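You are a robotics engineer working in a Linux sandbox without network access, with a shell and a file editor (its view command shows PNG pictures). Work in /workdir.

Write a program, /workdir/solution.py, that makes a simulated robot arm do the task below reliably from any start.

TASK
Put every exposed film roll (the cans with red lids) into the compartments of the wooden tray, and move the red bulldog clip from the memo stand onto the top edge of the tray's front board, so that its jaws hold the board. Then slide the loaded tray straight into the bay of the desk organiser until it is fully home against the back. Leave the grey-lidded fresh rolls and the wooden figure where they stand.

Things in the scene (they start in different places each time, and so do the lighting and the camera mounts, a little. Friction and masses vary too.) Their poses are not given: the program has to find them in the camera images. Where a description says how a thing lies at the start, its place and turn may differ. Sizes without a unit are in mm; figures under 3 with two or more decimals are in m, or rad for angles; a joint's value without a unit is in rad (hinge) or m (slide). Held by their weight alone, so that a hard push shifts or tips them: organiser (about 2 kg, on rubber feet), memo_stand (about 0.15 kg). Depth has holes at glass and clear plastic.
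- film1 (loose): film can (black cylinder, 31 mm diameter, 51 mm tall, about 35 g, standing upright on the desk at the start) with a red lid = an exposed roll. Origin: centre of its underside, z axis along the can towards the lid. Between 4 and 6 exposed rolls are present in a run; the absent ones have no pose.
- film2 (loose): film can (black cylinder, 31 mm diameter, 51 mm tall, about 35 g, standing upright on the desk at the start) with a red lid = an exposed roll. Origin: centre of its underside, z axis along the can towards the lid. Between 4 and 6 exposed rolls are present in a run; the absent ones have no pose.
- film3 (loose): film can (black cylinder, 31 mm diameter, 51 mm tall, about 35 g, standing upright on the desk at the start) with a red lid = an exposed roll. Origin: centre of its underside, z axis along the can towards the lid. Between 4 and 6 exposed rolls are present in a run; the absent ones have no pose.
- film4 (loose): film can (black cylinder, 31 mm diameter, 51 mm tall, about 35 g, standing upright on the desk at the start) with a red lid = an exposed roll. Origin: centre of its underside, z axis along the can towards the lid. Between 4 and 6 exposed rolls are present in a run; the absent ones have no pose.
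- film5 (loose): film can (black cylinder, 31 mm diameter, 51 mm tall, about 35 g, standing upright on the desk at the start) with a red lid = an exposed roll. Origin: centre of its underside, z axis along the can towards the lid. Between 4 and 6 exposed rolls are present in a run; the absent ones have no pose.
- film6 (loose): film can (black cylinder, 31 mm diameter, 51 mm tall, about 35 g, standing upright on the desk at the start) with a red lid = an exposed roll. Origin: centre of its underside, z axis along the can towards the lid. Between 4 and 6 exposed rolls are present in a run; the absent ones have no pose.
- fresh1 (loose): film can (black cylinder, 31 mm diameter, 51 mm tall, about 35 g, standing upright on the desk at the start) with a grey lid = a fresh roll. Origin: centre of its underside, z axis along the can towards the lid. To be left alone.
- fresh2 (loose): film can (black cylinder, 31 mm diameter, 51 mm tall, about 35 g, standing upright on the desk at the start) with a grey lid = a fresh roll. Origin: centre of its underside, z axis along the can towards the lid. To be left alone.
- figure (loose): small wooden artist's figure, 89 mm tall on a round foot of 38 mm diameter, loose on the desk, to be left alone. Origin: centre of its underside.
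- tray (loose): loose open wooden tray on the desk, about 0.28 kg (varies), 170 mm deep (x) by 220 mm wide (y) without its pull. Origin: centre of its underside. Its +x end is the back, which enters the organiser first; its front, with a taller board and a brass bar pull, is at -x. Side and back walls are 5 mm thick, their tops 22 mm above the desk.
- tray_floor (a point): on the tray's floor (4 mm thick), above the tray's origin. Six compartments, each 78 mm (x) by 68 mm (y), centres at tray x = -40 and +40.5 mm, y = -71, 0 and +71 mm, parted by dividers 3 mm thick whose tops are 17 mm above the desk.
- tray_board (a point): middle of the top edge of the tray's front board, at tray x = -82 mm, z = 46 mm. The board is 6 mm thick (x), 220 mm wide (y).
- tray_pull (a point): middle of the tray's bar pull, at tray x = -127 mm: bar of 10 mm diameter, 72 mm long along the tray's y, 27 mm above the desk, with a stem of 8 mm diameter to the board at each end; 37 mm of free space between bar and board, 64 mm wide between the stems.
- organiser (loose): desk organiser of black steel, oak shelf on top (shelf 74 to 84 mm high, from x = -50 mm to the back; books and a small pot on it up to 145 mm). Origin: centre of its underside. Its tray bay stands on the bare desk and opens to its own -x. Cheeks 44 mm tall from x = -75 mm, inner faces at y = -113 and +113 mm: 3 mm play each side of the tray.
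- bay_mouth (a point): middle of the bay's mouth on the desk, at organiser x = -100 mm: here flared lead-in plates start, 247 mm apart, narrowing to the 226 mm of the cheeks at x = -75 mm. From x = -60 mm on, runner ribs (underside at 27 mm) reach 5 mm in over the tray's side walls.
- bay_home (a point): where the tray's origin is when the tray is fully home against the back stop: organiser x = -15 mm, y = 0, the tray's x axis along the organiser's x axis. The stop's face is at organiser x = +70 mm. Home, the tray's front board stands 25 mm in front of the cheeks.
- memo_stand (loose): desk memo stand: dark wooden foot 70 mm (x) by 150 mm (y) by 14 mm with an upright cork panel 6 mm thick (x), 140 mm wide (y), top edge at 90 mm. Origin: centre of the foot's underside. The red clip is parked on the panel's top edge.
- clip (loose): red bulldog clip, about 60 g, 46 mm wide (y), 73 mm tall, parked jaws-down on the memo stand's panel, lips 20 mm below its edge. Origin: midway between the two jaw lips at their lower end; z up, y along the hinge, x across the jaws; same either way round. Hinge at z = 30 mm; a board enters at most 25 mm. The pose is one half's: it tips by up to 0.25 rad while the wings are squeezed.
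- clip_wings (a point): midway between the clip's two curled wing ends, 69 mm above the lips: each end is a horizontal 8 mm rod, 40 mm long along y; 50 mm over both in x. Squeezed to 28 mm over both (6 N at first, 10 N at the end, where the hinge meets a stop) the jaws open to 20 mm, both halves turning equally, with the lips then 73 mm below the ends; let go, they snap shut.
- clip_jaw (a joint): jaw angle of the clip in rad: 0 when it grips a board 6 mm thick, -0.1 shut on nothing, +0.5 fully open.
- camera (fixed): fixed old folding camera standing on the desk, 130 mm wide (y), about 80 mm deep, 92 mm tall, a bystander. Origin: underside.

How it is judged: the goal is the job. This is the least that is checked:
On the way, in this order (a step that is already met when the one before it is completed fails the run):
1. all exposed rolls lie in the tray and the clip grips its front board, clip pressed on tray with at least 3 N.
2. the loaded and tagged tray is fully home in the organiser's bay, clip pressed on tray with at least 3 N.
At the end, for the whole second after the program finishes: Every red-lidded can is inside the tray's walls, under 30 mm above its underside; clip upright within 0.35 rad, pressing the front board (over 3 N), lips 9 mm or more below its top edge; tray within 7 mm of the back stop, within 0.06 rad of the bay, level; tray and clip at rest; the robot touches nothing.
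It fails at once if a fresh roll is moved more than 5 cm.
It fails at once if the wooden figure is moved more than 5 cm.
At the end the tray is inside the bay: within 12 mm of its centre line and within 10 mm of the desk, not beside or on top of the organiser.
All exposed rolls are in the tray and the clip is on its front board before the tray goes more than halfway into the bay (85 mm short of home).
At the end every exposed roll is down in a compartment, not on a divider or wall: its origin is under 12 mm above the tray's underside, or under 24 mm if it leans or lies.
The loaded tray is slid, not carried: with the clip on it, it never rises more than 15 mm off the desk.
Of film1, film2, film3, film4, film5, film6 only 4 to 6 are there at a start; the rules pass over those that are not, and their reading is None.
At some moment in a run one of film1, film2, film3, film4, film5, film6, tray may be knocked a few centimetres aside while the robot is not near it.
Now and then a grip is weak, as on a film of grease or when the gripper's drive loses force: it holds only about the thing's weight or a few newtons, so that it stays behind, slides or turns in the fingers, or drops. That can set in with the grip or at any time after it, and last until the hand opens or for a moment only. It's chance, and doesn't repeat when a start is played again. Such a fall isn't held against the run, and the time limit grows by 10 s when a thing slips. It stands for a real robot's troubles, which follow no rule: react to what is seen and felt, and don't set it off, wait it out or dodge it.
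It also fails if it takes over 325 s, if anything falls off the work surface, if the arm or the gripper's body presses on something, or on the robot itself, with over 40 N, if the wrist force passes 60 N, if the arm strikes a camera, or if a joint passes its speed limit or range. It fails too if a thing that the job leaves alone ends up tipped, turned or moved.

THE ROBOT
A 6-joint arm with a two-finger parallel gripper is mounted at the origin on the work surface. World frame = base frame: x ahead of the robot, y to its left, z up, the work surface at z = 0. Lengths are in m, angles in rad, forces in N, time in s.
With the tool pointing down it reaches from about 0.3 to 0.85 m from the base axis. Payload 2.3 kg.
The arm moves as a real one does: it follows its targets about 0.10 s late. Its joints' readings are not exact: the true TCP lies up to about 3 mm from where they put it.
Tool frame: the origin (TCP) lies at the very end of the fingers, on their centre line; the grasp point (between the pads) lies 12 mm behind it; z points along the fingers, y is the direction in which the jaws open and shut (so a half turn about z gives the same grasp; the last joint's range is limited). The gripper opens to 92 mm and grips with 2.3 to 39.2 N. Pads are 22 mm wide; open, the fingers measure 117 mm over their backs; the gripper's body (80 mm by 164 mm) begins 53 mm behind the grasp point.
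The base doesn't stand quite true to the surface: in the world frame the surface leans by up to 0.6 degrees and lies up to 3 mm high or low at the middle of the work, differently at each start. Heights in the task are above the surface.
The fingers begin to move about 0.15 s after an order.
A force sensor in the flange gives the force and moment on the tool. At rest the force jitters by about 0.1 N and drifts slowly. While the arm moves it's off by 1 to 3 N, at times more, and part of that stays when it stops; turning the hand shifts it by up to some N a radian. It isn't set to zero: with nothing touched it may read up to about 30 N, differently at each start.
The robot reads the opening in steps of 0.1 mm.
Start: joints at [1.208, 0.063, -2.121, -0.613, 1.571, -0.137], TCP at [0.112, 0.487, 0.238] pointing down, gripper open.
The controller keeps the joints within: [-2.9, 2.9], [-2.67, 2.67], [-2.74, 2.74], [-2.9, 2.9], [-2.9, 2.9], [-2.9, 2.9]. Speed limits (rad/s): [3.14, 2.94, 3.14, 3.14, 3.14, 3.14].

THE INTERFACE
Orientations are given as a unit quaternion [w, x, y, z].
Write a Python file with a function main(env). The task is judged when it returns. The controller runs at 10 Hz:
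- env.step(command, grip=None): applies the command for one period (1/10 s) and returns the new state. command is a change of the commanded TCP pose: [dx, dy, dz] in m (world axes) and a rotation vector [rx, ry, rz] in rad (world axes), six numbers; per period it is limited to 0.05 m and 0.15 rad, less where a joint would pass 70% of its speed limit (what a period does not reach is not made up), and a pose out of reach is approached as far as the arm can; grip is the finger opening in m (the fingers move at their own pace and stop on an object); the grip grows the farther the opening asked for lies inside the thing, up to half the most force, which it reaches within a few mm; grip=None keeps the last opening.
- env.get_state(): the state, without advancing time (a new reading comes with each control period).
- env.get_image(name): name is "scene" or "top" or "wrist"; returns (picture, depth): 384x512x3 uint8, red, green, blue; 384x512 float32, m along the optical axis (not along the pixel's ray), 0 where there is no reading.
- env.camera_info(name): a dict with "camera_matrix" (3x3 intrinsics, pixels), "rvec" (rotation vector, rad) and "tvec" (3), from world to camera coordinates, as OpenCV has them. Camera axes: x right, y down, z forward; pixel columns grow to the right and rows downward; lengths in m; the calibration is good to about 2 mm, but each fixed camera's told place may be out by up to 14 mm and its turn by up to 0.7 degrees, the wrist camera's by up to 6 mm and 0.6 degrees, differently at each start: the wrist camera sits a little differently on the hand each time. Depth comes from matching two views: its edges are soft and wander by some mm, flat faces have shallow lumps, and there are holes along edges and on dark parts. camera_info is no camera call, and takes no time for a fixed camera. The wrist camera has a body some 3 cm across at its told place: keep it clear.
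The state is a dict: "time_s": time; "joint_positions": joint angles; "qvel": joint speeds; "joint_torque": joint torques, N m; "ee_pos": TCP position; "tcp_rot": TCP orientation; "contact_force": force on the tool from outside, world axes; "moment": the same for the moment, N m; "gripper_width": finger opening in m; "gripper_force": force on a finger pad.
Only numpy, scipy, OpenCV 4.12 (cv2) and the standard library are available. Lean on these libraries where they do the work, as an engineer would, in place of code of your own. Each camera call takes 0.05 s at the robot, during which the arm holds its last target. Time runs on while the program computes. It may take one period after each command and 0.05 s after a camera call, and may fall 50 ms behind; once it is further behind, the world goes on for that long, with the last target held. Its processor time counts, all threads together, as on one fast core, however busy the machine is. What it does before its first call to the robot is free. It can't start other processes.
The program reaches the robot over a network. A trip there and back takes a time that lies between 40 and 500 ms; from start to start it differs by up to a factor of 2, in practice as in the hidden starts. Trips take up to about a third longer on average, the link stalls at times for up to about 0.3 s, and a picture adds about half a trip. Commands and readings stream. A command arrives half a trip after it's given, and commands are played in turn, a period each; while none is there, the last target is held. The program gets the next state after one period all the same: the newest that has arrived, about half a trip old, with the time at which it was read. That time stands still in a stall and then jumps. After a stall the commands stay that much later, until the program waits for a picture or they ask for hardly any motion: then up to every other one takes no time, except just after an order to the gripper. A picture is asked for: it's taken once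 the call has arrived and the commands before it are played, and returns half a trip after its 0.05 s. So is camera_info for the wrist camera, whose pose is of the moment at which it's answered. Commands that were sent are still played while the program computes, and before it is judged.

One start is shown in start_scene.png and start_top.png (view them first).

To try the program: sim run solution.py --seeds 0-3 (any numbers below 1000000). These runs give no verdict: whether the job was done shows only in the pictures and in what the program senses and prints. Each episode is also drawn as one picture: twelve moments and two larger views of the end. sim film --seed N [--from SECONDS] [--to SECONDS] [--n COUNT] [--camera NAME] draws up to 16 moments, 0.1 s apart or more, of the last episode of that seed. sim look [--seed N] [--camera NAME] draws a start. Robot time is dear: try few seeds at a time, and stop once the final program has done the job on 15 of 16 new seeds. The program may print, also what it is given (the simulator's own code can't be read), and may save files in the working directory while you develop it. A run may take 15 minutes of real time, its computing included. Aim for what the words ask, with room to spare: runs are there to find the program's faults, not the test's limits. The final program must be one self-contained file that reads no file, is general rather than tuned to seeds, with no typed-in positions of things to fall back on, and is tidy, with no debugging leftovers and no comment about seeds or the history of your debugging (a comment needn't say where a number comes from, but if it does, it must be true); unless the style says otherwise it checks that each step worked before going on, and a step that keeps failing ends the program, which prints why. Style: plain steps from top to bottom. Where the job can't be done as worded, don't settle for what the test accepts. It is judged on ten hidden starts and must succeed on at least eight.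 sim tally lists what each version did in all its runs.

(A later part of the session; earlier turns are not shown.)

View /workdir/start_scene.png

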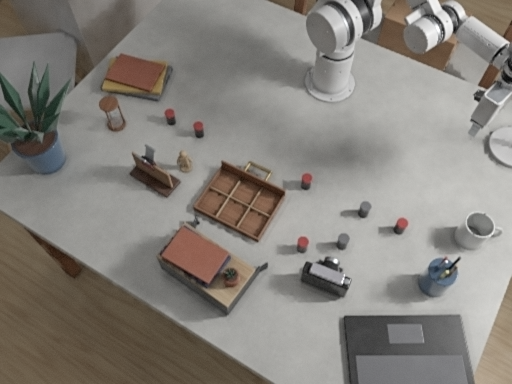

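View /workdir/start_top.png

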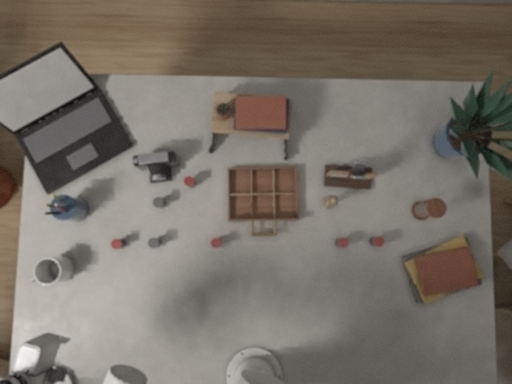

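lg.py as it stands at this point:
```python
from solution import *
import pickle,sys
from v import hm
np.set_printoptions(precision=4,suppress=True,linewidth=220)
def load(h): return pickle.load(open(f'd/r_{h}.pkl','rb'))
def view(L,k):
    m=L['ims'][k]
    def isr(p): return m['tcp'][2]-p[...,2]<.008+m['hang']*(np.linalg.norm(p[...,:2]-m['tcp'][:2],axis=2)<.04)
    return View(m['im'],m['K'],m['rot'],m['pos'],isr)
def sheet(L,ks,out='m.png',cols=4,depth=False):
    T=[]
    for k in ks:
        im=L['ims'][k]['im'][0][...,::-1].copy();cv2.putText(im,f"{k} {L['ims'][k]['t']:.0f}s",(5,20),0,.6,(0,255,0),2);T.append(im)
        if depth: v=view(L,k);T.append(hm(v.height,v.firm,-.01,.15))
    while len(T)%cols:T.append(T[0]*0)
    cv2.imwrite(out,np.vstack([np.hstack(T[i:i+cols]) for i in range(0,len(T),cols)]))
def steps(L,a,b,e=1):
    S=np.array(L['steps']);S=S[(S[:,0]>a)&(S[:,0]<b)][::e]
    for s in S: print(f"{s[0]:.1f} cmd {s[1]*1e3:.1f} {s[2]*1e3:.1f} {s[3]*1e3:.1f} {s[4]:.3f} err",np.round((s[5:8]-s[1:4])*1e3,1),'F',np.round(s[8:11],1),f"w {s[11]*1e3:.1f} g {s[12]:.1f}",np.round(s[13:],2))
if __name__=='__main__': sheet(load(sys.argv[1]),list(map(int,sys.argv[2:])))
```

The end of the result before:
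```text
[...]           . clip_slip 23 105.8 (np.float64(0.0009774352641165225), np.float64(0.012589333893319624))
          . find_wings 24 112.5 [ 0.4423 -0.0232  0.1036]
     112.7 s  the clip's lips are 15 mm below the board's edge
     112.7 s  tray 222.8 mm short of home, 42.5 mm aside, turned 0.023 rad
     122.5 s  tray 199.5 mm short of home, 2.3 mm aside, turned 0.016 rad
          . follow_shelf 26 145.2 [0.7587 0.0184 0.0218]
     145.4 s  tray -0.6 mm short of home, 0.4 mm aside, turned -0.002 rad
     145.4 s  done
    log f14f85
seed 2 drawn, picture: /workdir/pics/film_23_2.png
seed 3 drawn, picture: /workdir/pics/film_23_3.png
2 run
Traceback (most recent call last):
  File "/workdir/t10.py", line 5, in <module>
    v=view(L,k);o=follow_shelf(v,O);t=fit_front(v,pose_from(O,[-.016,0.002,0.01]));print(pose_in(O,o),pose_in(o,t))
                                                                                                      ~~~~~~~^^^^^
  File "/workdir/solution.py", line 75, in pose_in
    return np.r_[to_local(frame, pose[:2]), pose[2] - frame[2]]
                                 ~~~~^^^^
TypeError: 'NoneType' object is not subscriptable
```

View /workdir/pics/film_23_2.png

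```bash
cd /workdir; python3 -c "
from lg import *
L=load('ba47c5');steps(L,104.5,110,3);print();steps(L,115,119.6,4);print();steps(L,126,143.5,3)
T=[]
for h,k in (('ec054d',-1),('ba47c5',25),('f14f85',26),('f14f85',9)):
    L=load(h);v=view(L,k);T.append(np.hstack([L['ims'][k]['im'][0][...,::-1],hm(v.height,v.firm&v.valid,0,.06),hm(v.warmth,v.valid,0,.3),hm(v.redness,v.valid,0,.3)]))
cv2.imwrite('m.png',np.vstack(T))"
```

View /workdir/m.png

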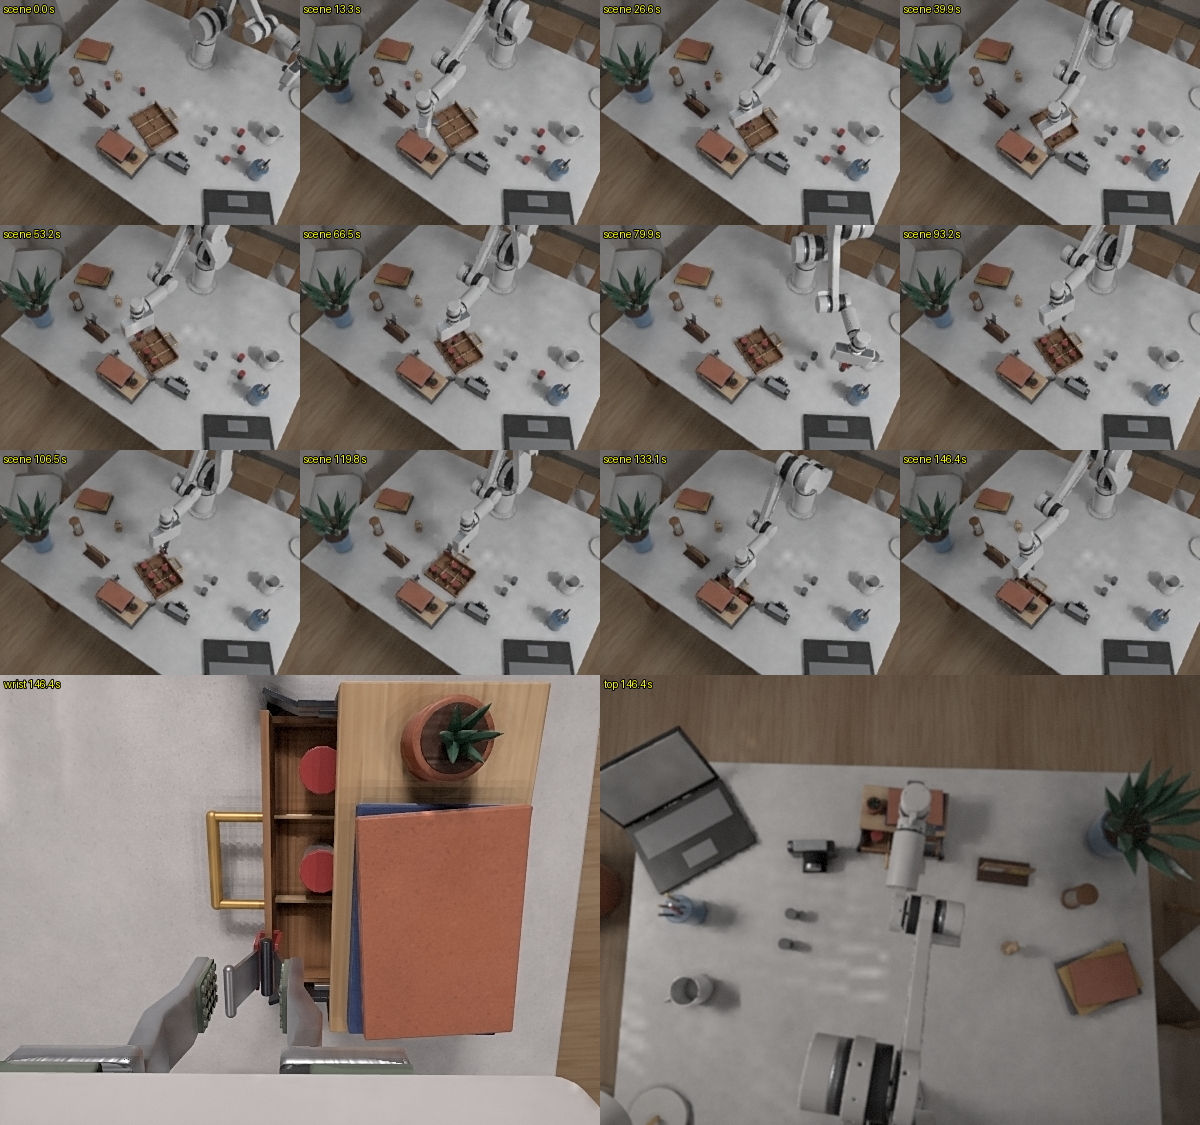

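```text
104.7 cmd 437.1 1.7 232.4 1.157 err [0. 0. 5.] F [-3.2  1.3 15.1] w 28.5 g 19.6 [ 0.14  0.17 -0.04]
105.0 cmd 436.7 2.2 182.4 1.158 err [-0.9  0.1 36.7] F [-4.7  0.2 16.3] w 28.5 g 19.6 [ 0.18  0.23 -0.08]
105.3 cmd 436.4 2.5 146.6 1.159 err [-0.5  0.1 24.4] F [-2.6  1.7 15.8] w 28.5 g 19.6 [ 0.12  0.19 -0.06]
105.6 cmd 436.4 2.5 126.3 1.159 err [-0.9  0.4 16.7] F [-4.   0.1 14.2] w 28.5 g 19.6 [ 0.15  0.18 -0.05]
105.9 cmd 436.4 2.5 122.6 1.159 err [-0.6  0.4  1.7] F [-3.6  1.2 15.3] w 28.5 g 19.6 [ 0.13  0.19 -0.05]
106.2 cmd 436.4 2.5 122.6 1.159 err [0.1 0.3 1.2] F [-3.9  0.8 14.9] w 28.5 g 19.6 [ 0.14  0.19 -0.05]
106.5 cmd 436.4 2.5 114.9 1.159 err [1.4 0.1 8. ] F [-4.1  1.  14.1] w 28.5 g 19.6 [ 0.13  0.17 -0.07]
106.8 cmd 436.4 2.5 114.9 1.159 err [-0.9  0.4 -1. ] F [-4.1  0.2 15. ] w 28.5 g 19.6 [ 0.13  0.19 -0.05]
107.1 cmd 436.4 2.5 114.9 1.159 err [-0.4  0.4  0.4] F [-3.1  0.4 15.3] w 28.5 g 19.6 [ 0.14  0.2  -0.06]
107.4 cmd 436.4 2.5 112.5 1.159 err [-0.4  0.4  2.7] F [-3.4  0.7 15.5] w 28.5 g 19.6 [ 0.15  0.19 -0.06]
107.7 cmd 436.4 2.5 103.2 1.159 err [1.2 0.1 9.5] F [-3.6  0.9 15.9] w 28.5 g 19.6 [ 0.14  0.18 -0.06]
108.0 cmd 436.4 2.5 92.8 1.159 err [-0.2  0.3  8.1] F [-4.   0.8 14.8] w 28.5 g 19.6 [ 0.14  0.17 -0.06]
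108.3 cmd 436.4 2.5 87.9 1.159 err [-0.3  0.4  3.6] F [-3.9  1.5 15.2] w 28.5 g 19.6 [ 0.15  0.19 -0.05]
108.6 cmd 436.4 2.5 87.9 1.159 err [-0.1  0.3  0.4] F [-3.9  1.7 14.9] w 28.5 g 19.6 [ 0.13  0.19 -0.05]
108.8 cmd 436.4 2.5 87.9 1.159 err [-0.1  0.3  0.5] F [-4.   1.7 14.8] w 28.5 g 19.6 [ 0.12  0.19 -0.06]
109.2 cmd 436.4 2.5 87.9 1.159 err [-0.   0.3  0.5] F [-4.1  1.4 14.2] w 62.4 g 0.0 [ 0.15  0.19 -0.07]
109.5 cmd 436.4 2.5 104.4 1.159 err [ -0.    0.3 -15.9] F [-4.6  1.1 14.6] w 66.0 g 0.0 [ 0.14  0.2  -0.06]
109.8 cmd 436.4 2.5 146.9 1.159 err [ -2.2   0.7 -34.6] F [-3.2  0.6 14.7] w 66.0 g 0.0 [ 0.14  0.19 -0.04]

115.0 cmd 425.8 90.9 17.3 1.156 err [0.5 0.1 1.2] F [-4.1  1.3 14.3] w 28.0 g 0.0 [ 0.17  0.19 -0.05]
115.5 cmd 425.8 90.9 17.3 1.156 err [0.5 0.1 1.2] F [-4.   2.3 15.2] w 9.4 g 19.6 [ 0.09  0.04 -0.06]
115.8 cmd 425.8 90.9 17.3 1.156 err [0.5 0.1 1.2] F [-4.   2.1 15. ] w 9.4 g 19.6 [ 0.08  0.06 -0.07]
116.3 cmd 425.8 90.4 17.3 1.158 err [0.5 0.6 1.2] F [-4.2  2.1 14.8] w 9.4 g 19.6 [ 0.08  0.06 -0.07]
116.7 cmd 426.1 80.1 17.3 1.200 err [0.9 8.  1.4] F [-3.2 -0.1 16.6] w 9.4 g 19.6 [ 0.21  0.29 -0.07]
117.1 cmd 427.2 60.8 17.2 1.279 err [-0.3 13.1  1.3] F [-4.4  0.8 16.6] w 9.4 g 19.6 [ 0.19  0.28 -0.06]
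117.5 cmd 429.5 38.1 17.0 1.371 err [-1.  14.6  1.3] F [-2.6 -0.7 16.4] w 9.4 g 19.6 [ 0.15  0.3  -0.05]
117.8 cmd 432.3 18.4 16.9 1.450 err [-1.9 12.5  1.3] F [-2.9 -0.7 16.9] w 9.4 g 19.6 [ 0.12  0.29 -0.05]
118.3 cmd 434.1 7.7 16.9 1.493 err [-0.7  5.8  1.2] F [-3.4 -0.7 16.4] w 9.4 g 19.6 [ 0.09  0.29 -0.04]
118.7 cmd 434.2 7.2 16.9 1.495 err [0.4 0.2 1. ] F [-3.3 -0.1 17.2] w 9.4 g 19.6 [ 0.09  0.28 -0.04]
119.1 cmd 434.2 7.2 16.9 1.495 err [0.7 0.1 1.2] F [-3.2  0.4 14.6] w 25.3 g 0.0 [ 0.06  0.21 -0.06]
119.5 cmd 434.2 7.2 60.2 1.495 err [ -0.2   0.1 -35.4] F [-3.9  0.4 16.9] w 28.0 g 0.0 [ 0.07  0.22 -0.08]

126.1 cmd 434.1 6.5 16.2 1.495 err [0.5 0.  0.4] F [-3.8  0.6 14.3] w 25.2 g 0.0 [ 0.06  0.22 -0.06]
126.4 cmd 434.1 6.5 16.2 1.495 err [0.5 0.  0.4] F [-3.7  0.2 14.6] w 9.4 g 19.6 [ 0.08  0.27 -0.06]
126.7 cmd 434.1 6.5 16.2 1.495 err [0.5 0.  0.4] F [-3.9  0.2 14.4] w 9.4 g 19.6 [ 0.08  0.26 -0.06]
127.0 cmd 438.1 6.3 16.3 1.495 err [-3.4  0.2  0.4] F [-3.7 -0.5 15.6] w 9.4 g 19.6 [ 0.08  0.39 -0.07]
127.3 cmd 450.2 5.8 16.3 1.495 err [-7.5 -0.4  0.4] F [-3.6 -1.2 14.7] w 9.4 g 19.6 [ 0.08  0.45 -0.03]
127.6 cmd 454.3 5.7 16.3 1.495 err [-0.8 -0.1  0.4] F [-3.4 -0.9 16.6] w 9.4 g 19.6 [ 0.07  0.31 -0.07]
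127.9 cmd 456.6 5.5 16.3 1.495 err [-1.5  0.1  0.4] F [-3.9 -1.1 13.2] w 9.4 g 19.6 [ 0.09  0.47 -0.07]
128.1 cmd 461.3 5.1 16.3 1.495 err [-3.7  0.3  0.4] F [-3.7 -0.7 15.7] w 9.4 g 19.6 [ 0.06  0.38 -0.06]
128.5 cmd 468.1 4.6 16.4 1.495 err [-5.4  0.5  0.5] F [-3.9 -0.6 16.5] w 9.4 g 19.6 [ 0.08  0.38 -0.06]
128.8 cmd 476.8 4.0 16.4 1.495 err [-7.1  0.6  0.5] F [-3.6 -1.6 16.9] w 9.4 g 19.6 [ 0.09  0.35 -0.05]
129.1 cmd 487.0 3.2 16.4 1.495 err [-8.3  0.7  0.4] F [-4.4 -1.1 16.5] w 9.4 g 19.6 [ 0.08  0.34 -0.07]
129.4 cmd 498.4 2.3 16.5 1.495 err [-9.6  0.8  0.4] F [-4.4 -1.7 16.2] w 9.4 g 19.6 [ 0.08  0.35 -0.07]
129.7 cmd 510.7 1.4 16.5 1.495 err [-10.1   0.8   0.4] F [-4.  -0.7 16. ] w 9.4 g 19.6 [ 0.09  0.38 -0.05]
130.0 cmd 523.6 0.4 16.6 1.495 err [-10.6   0.9   0.4] F [-3.  -1.  15.5] w 9.4 g 19.6 [ 0.07  0.39 -0.05]
130.3 cmd 536.9 -0.6 16.6 1.495 err [-11.2   0.9   0.4] F [-3.2 -1.3 15.3] w 9.4 g 19.6 [ 0.06  0.4  -0.05]
130.6 cmd 550.1 -1.6 16.7 1.495 err [-11.2   0.9   0.4] F [-3.8 -0.6 15.4] w 9.4 g 19.6 [ 0.08  0.43 -0.05]
130.9 cmd 563.1 -2.6 16.7 1.495 err [-10.6   0.9   0.4] F [-3.7 -0.9 15.5] w 9.4 g 19.6 [ 0.09  0.42 -0.05]
131.2 cmd 575.4 -3.5 16.7 1.495 err [-10.1   0.8   0.4] F [-3.2 -1.6 14.9] w 9.4 g 19.6 [ 0.07  0.44 -0.04]
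131.5 cmd 586.8 -4.4 16.8 1.495 err [-9.9  0.8  0.4] F [-2.5 -1.4 15.6] w 9.4 g 19.6 [ 0.07  0.44 -0.03]
131.8 cmd 597.0 -5.2 16.8 1.495 err [-8.5  0.7  0.4] F [-3.6 -1.  14.3] w 9.4 g 19.6 [ 0.09  0.44 -0.05]
132.1 cmd 605.7 -5.9 16.8 1.495 err [-7.1  0.6  0.4] F [-2.9 -1.  15.3] w 9.4 g 19.6 [ 0.09  0.45 -0.06]
132.4 cmd 612.5 -6.4 16.9 1.495 err [-5.5  0.5  0.4] F [-4.1 -1.7 14.7] w 9.4 g 19.6 [ 0.1   0.45 -0.07]
132.7 cmd 617.2 -6.7 16.9 1.495 err [-3.8  0.4  0.4] F [-3.6 -1.5 14.3] w 9.4 g 19.6 [ 0.1   0.46 -0.07]
133.0 cmd 619.5 -6.9 16.9 1.495 err [-1.4  0.2  0.4] F [-2.8 -1.7 14.4] w 9.4 g 19.6 [ 0.08  0.44 -0.05]
133.3 cmd 619.7 -6.9 16.9 1.495 err [0.3 0.1 0.4] F [-3.5 -1.4 14.4] w 9.4 g 19.6 [ 0.08  0.45 -0.06]
133.6 cmd 619.7 -6.9 16.3 1.495 err [0.5 0.  1. ] F [-3.3 -1.8 12.3] w 9.4 g 19.6 [ 0.09  0.55 -0.04]
133.9 cmd 619.7 -6.9 15.7 1.495 err [ 0.9 -0.   1.5] F [-3.2 -3.4  7.5] w 9.4 g 19.6 [ 0.12  0.74 -0.05]
134.2 cmd 619.7 -6.9 15.1 1.495 err [ 1.4 -0.1  2.1] F [-3.9 -3.7  5.8] w 9.4 g 19.6 [ 0.13  0.87 -0.06]
134.5 cmd 619.7 -6.9 14.5 1.495 err [ 1.8 -0.1  2.6] F [-3.8 -3.8  3.4] w 9.4 g 19.6 [ 0.12  0.9  -0.05]
134.8 cmd 619.7 -6.9 13.9 1.495 err [ 2.  -0.1  2.8] F [-3.1 -3.8  2.5] w 9.4 g 19.6 [ 0.13  0.94 -0.04]
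135.1 cmd 619.7 -6.9 13.3 1.495 err [ 2.1 -0.2  3. ] F [-3.3 -3.7  1.7] w 9.4 g 19.6 [ 0.12  0.94 -0.05]
135.4 cmd 619.7 -6.9 12.7 1.495 err [ 2.3 -0.2  3.2] F [-3.7 -4.3  1.1] w 9.4 g 19.6 [ 0.12  0.92 -0.05]
135.7 cmd 619.7 -6.9 12.1 1.495 err [ 2.6 -0.2  3.7] F [-3.5 -5.1 -1.1] w 9.4 g 19.6 [ 0.15  1.06 -0.05]
136.0 cmd 619.7 -6.9 11.5 1.495 err [ 3.1 -0.3  4.2] F [-2.8 -6.  -4. ] w 9.4 g 19.6 [ 0.15  1.24 -0.04]
136.3 cmd 619.7 -6.9 10.9 1.495 err [ 3.6 -0.3  4.8] F [-3.4 -7.6 -6.8] w 9.4 g 19.6 [ 0.18  1.42 -0.04]
136.6 cmd 619.7 -6.9 10.9 1.495 err [ 3.9 -0.4  4.7] F [-3.2 -8.2 -8.7] w 9.4 g 19.6 [ 0.18  1.58 -0.06]
136.9 cmd 619.9 -6.9 10.9 1.495 err [ 3.7 -0.4  4.7] F [-3.5 -8.1 -8.7] w 9.4 g 19.6 [ 0.18  1.62 -0.05]
137.2 cmd 620.7 -7.0 10.9 1.495 err [ 3.3 -0.3  4.7] F [-3.1 -7.3 -6.6] w 9.4 g 19.6 [ 0.16  1.49 -0.03]
137.5 cmd 621.4 -7.0 10.9 1.495 err [ 3.4 -0.4  4.8] F [-3.2 -7.4 -5.9] w 9.4 g 19.6 [ 0.19  1.42 -0.05]
137.8 cmd 622.2 -7.1 10.9 1.495 err [ 3.4 -0.4  4.8] F [-3.4 -7.5 -5.5] w 9.4 g 19.6 [ 0.07  1.41 -0.03]
138.1 cmd 622.9 -7.2 10.9 1.495 err [ 3.4 -0.3  4.8] F [-3.4 -7.2 -5.1] w 9.4 g 19.6 [ 0.12  1.42 -0.04]
138.4 cmd 623.6 -7.2 10.9 1.495 err [ 3.4 -0.3  4.8] F [-3.2 -6.9 -5. ] w 9.4 g 19.6 [ 0.13  1.42 -0.03]
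138.7 cmd 624.4 -7.3 10.9 1.495 err [ 3.4 -0.3  4.8] F [-2.6 -7.3 -5.1] w 9.4 g 19.6 [ 0.12  1.42 -0.04]
139.0 cmd 625.1 -7.3 10.9 1.495 err [ 3.4 -0.3  4.8] F [-3.1 -6.8 -4.7] w 9.4 g 19.6 [ 0.14  1.42 -0.07]
139.3 cmd 625.9 -7.4 10.9 1.495 err [ 3.4 -0.3  4.8] F [-3.4 -7.5 -4.9] w 9.4 g 19.6 [ 0.13  1.42 -0.05]
139.6 cmd 626.6 -7.4 10.9 1.495 err [ 3.4 -0.3  4.8] F [-3.3 -7.3 -5.1] w 9.4 g 19.6 [ 0.13  1.41 -0.07]
139.9 cmd 627.4 -7.5 10.9 1.495 err [ 3.4 -0.3  4.8] F [-3.7 -7.3 -4.7] w 9.4 g 19.6 [ 0.12  1.39 -0.05]
140.2 cmd 628.1 -7.6 10.9 1.495 err [ 3.4 -0.3  4.8] F [-3.7 -7.1 -5.1] w 9.4 g 19.6 [ 0.14  1.41 -0.05]
140.5 cmd 628.9 -7.6 10.9 1.495 err [ 3.4 -0.3  4.8] F [-3.6 -7.4 -4.8] w 9.4 g 19.6 [ 0.14  1.41 -0.05]
140.8 cmd 629.6 -7.7 10.9 1.495 err [ 3.  -0.1  4.7] F [ -3.2 -14.2 -10.5] w 9.4 g 19.6 [ 0.29  2.66 -0.06]
141.1 cmd 629.6 -7.7 10.9 1.495 err [ 3.4 -0.1  4.6] F [ -3.2 -15.5 -12. ] w 9.4 g 19.6 [ 0.32  2.99 -0.08]
141.4 cmd 629.6 -7.7 10.9 1.495 err [ 3.5 -0.1  4.6] F [ -3.4 -15.7 -12. ] w 9.4 g 19.6 [ 0.31  3.02 -0.06]
141.7 cmd 629.6 -7.7 10.9 1.495 err [ 3.5 -0.1  4.7] F [ -3.3 -15.3 -12.1] w 9.4 g 19.6 [ 0.34  3.02 -0.07]
142.0 cmd 629.6 -7.7 10.9 1.495 err [ 3.5 -0.1  4.7] F [ -3.5 -15.6 -12. ] w 9.4 g 19.6 [ 0.32  3.02 -0.08]
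142.3 cmd 629.6 -7.7 10.9 1.495 err [ 3.5 -0.1  4.6] F [ -3.1 -15.5 -12.2] w 9.4 g 19.6 [ 0.33  3.02 -0.06]
142.6 cmd 629.6 -7.7 10.9 1.495 err [ 3.2 -0.1  4.2] F [-3.2  1.5 14.4] w 10.3 g 0.0 [ 0.07  0.13 -0.04]
142.9 cmd 629.6 -7.7 17.3 1.495 err [ 1.   0.2 -6.1] F [-3.9  1.  14.6] w 27.9 g 0.0 [ 0.06  0.22 -0.06]
143.2 cmd 629.6 -7.7 81.3 1.495 err [ -1.6   0.5 -53.5] F [-4.2 -0.8 14.8] w 28.0 g 0.0 [ 0.07  0.22 -0.05]
143.5 cmd 629.6 -7.7 126.9 1.495 err [ -0.    0.3 -23.1] F [-2.7  0.4 13.4] w 28.0 g 0.0 [ 0.06  0.2  -0.06]
```

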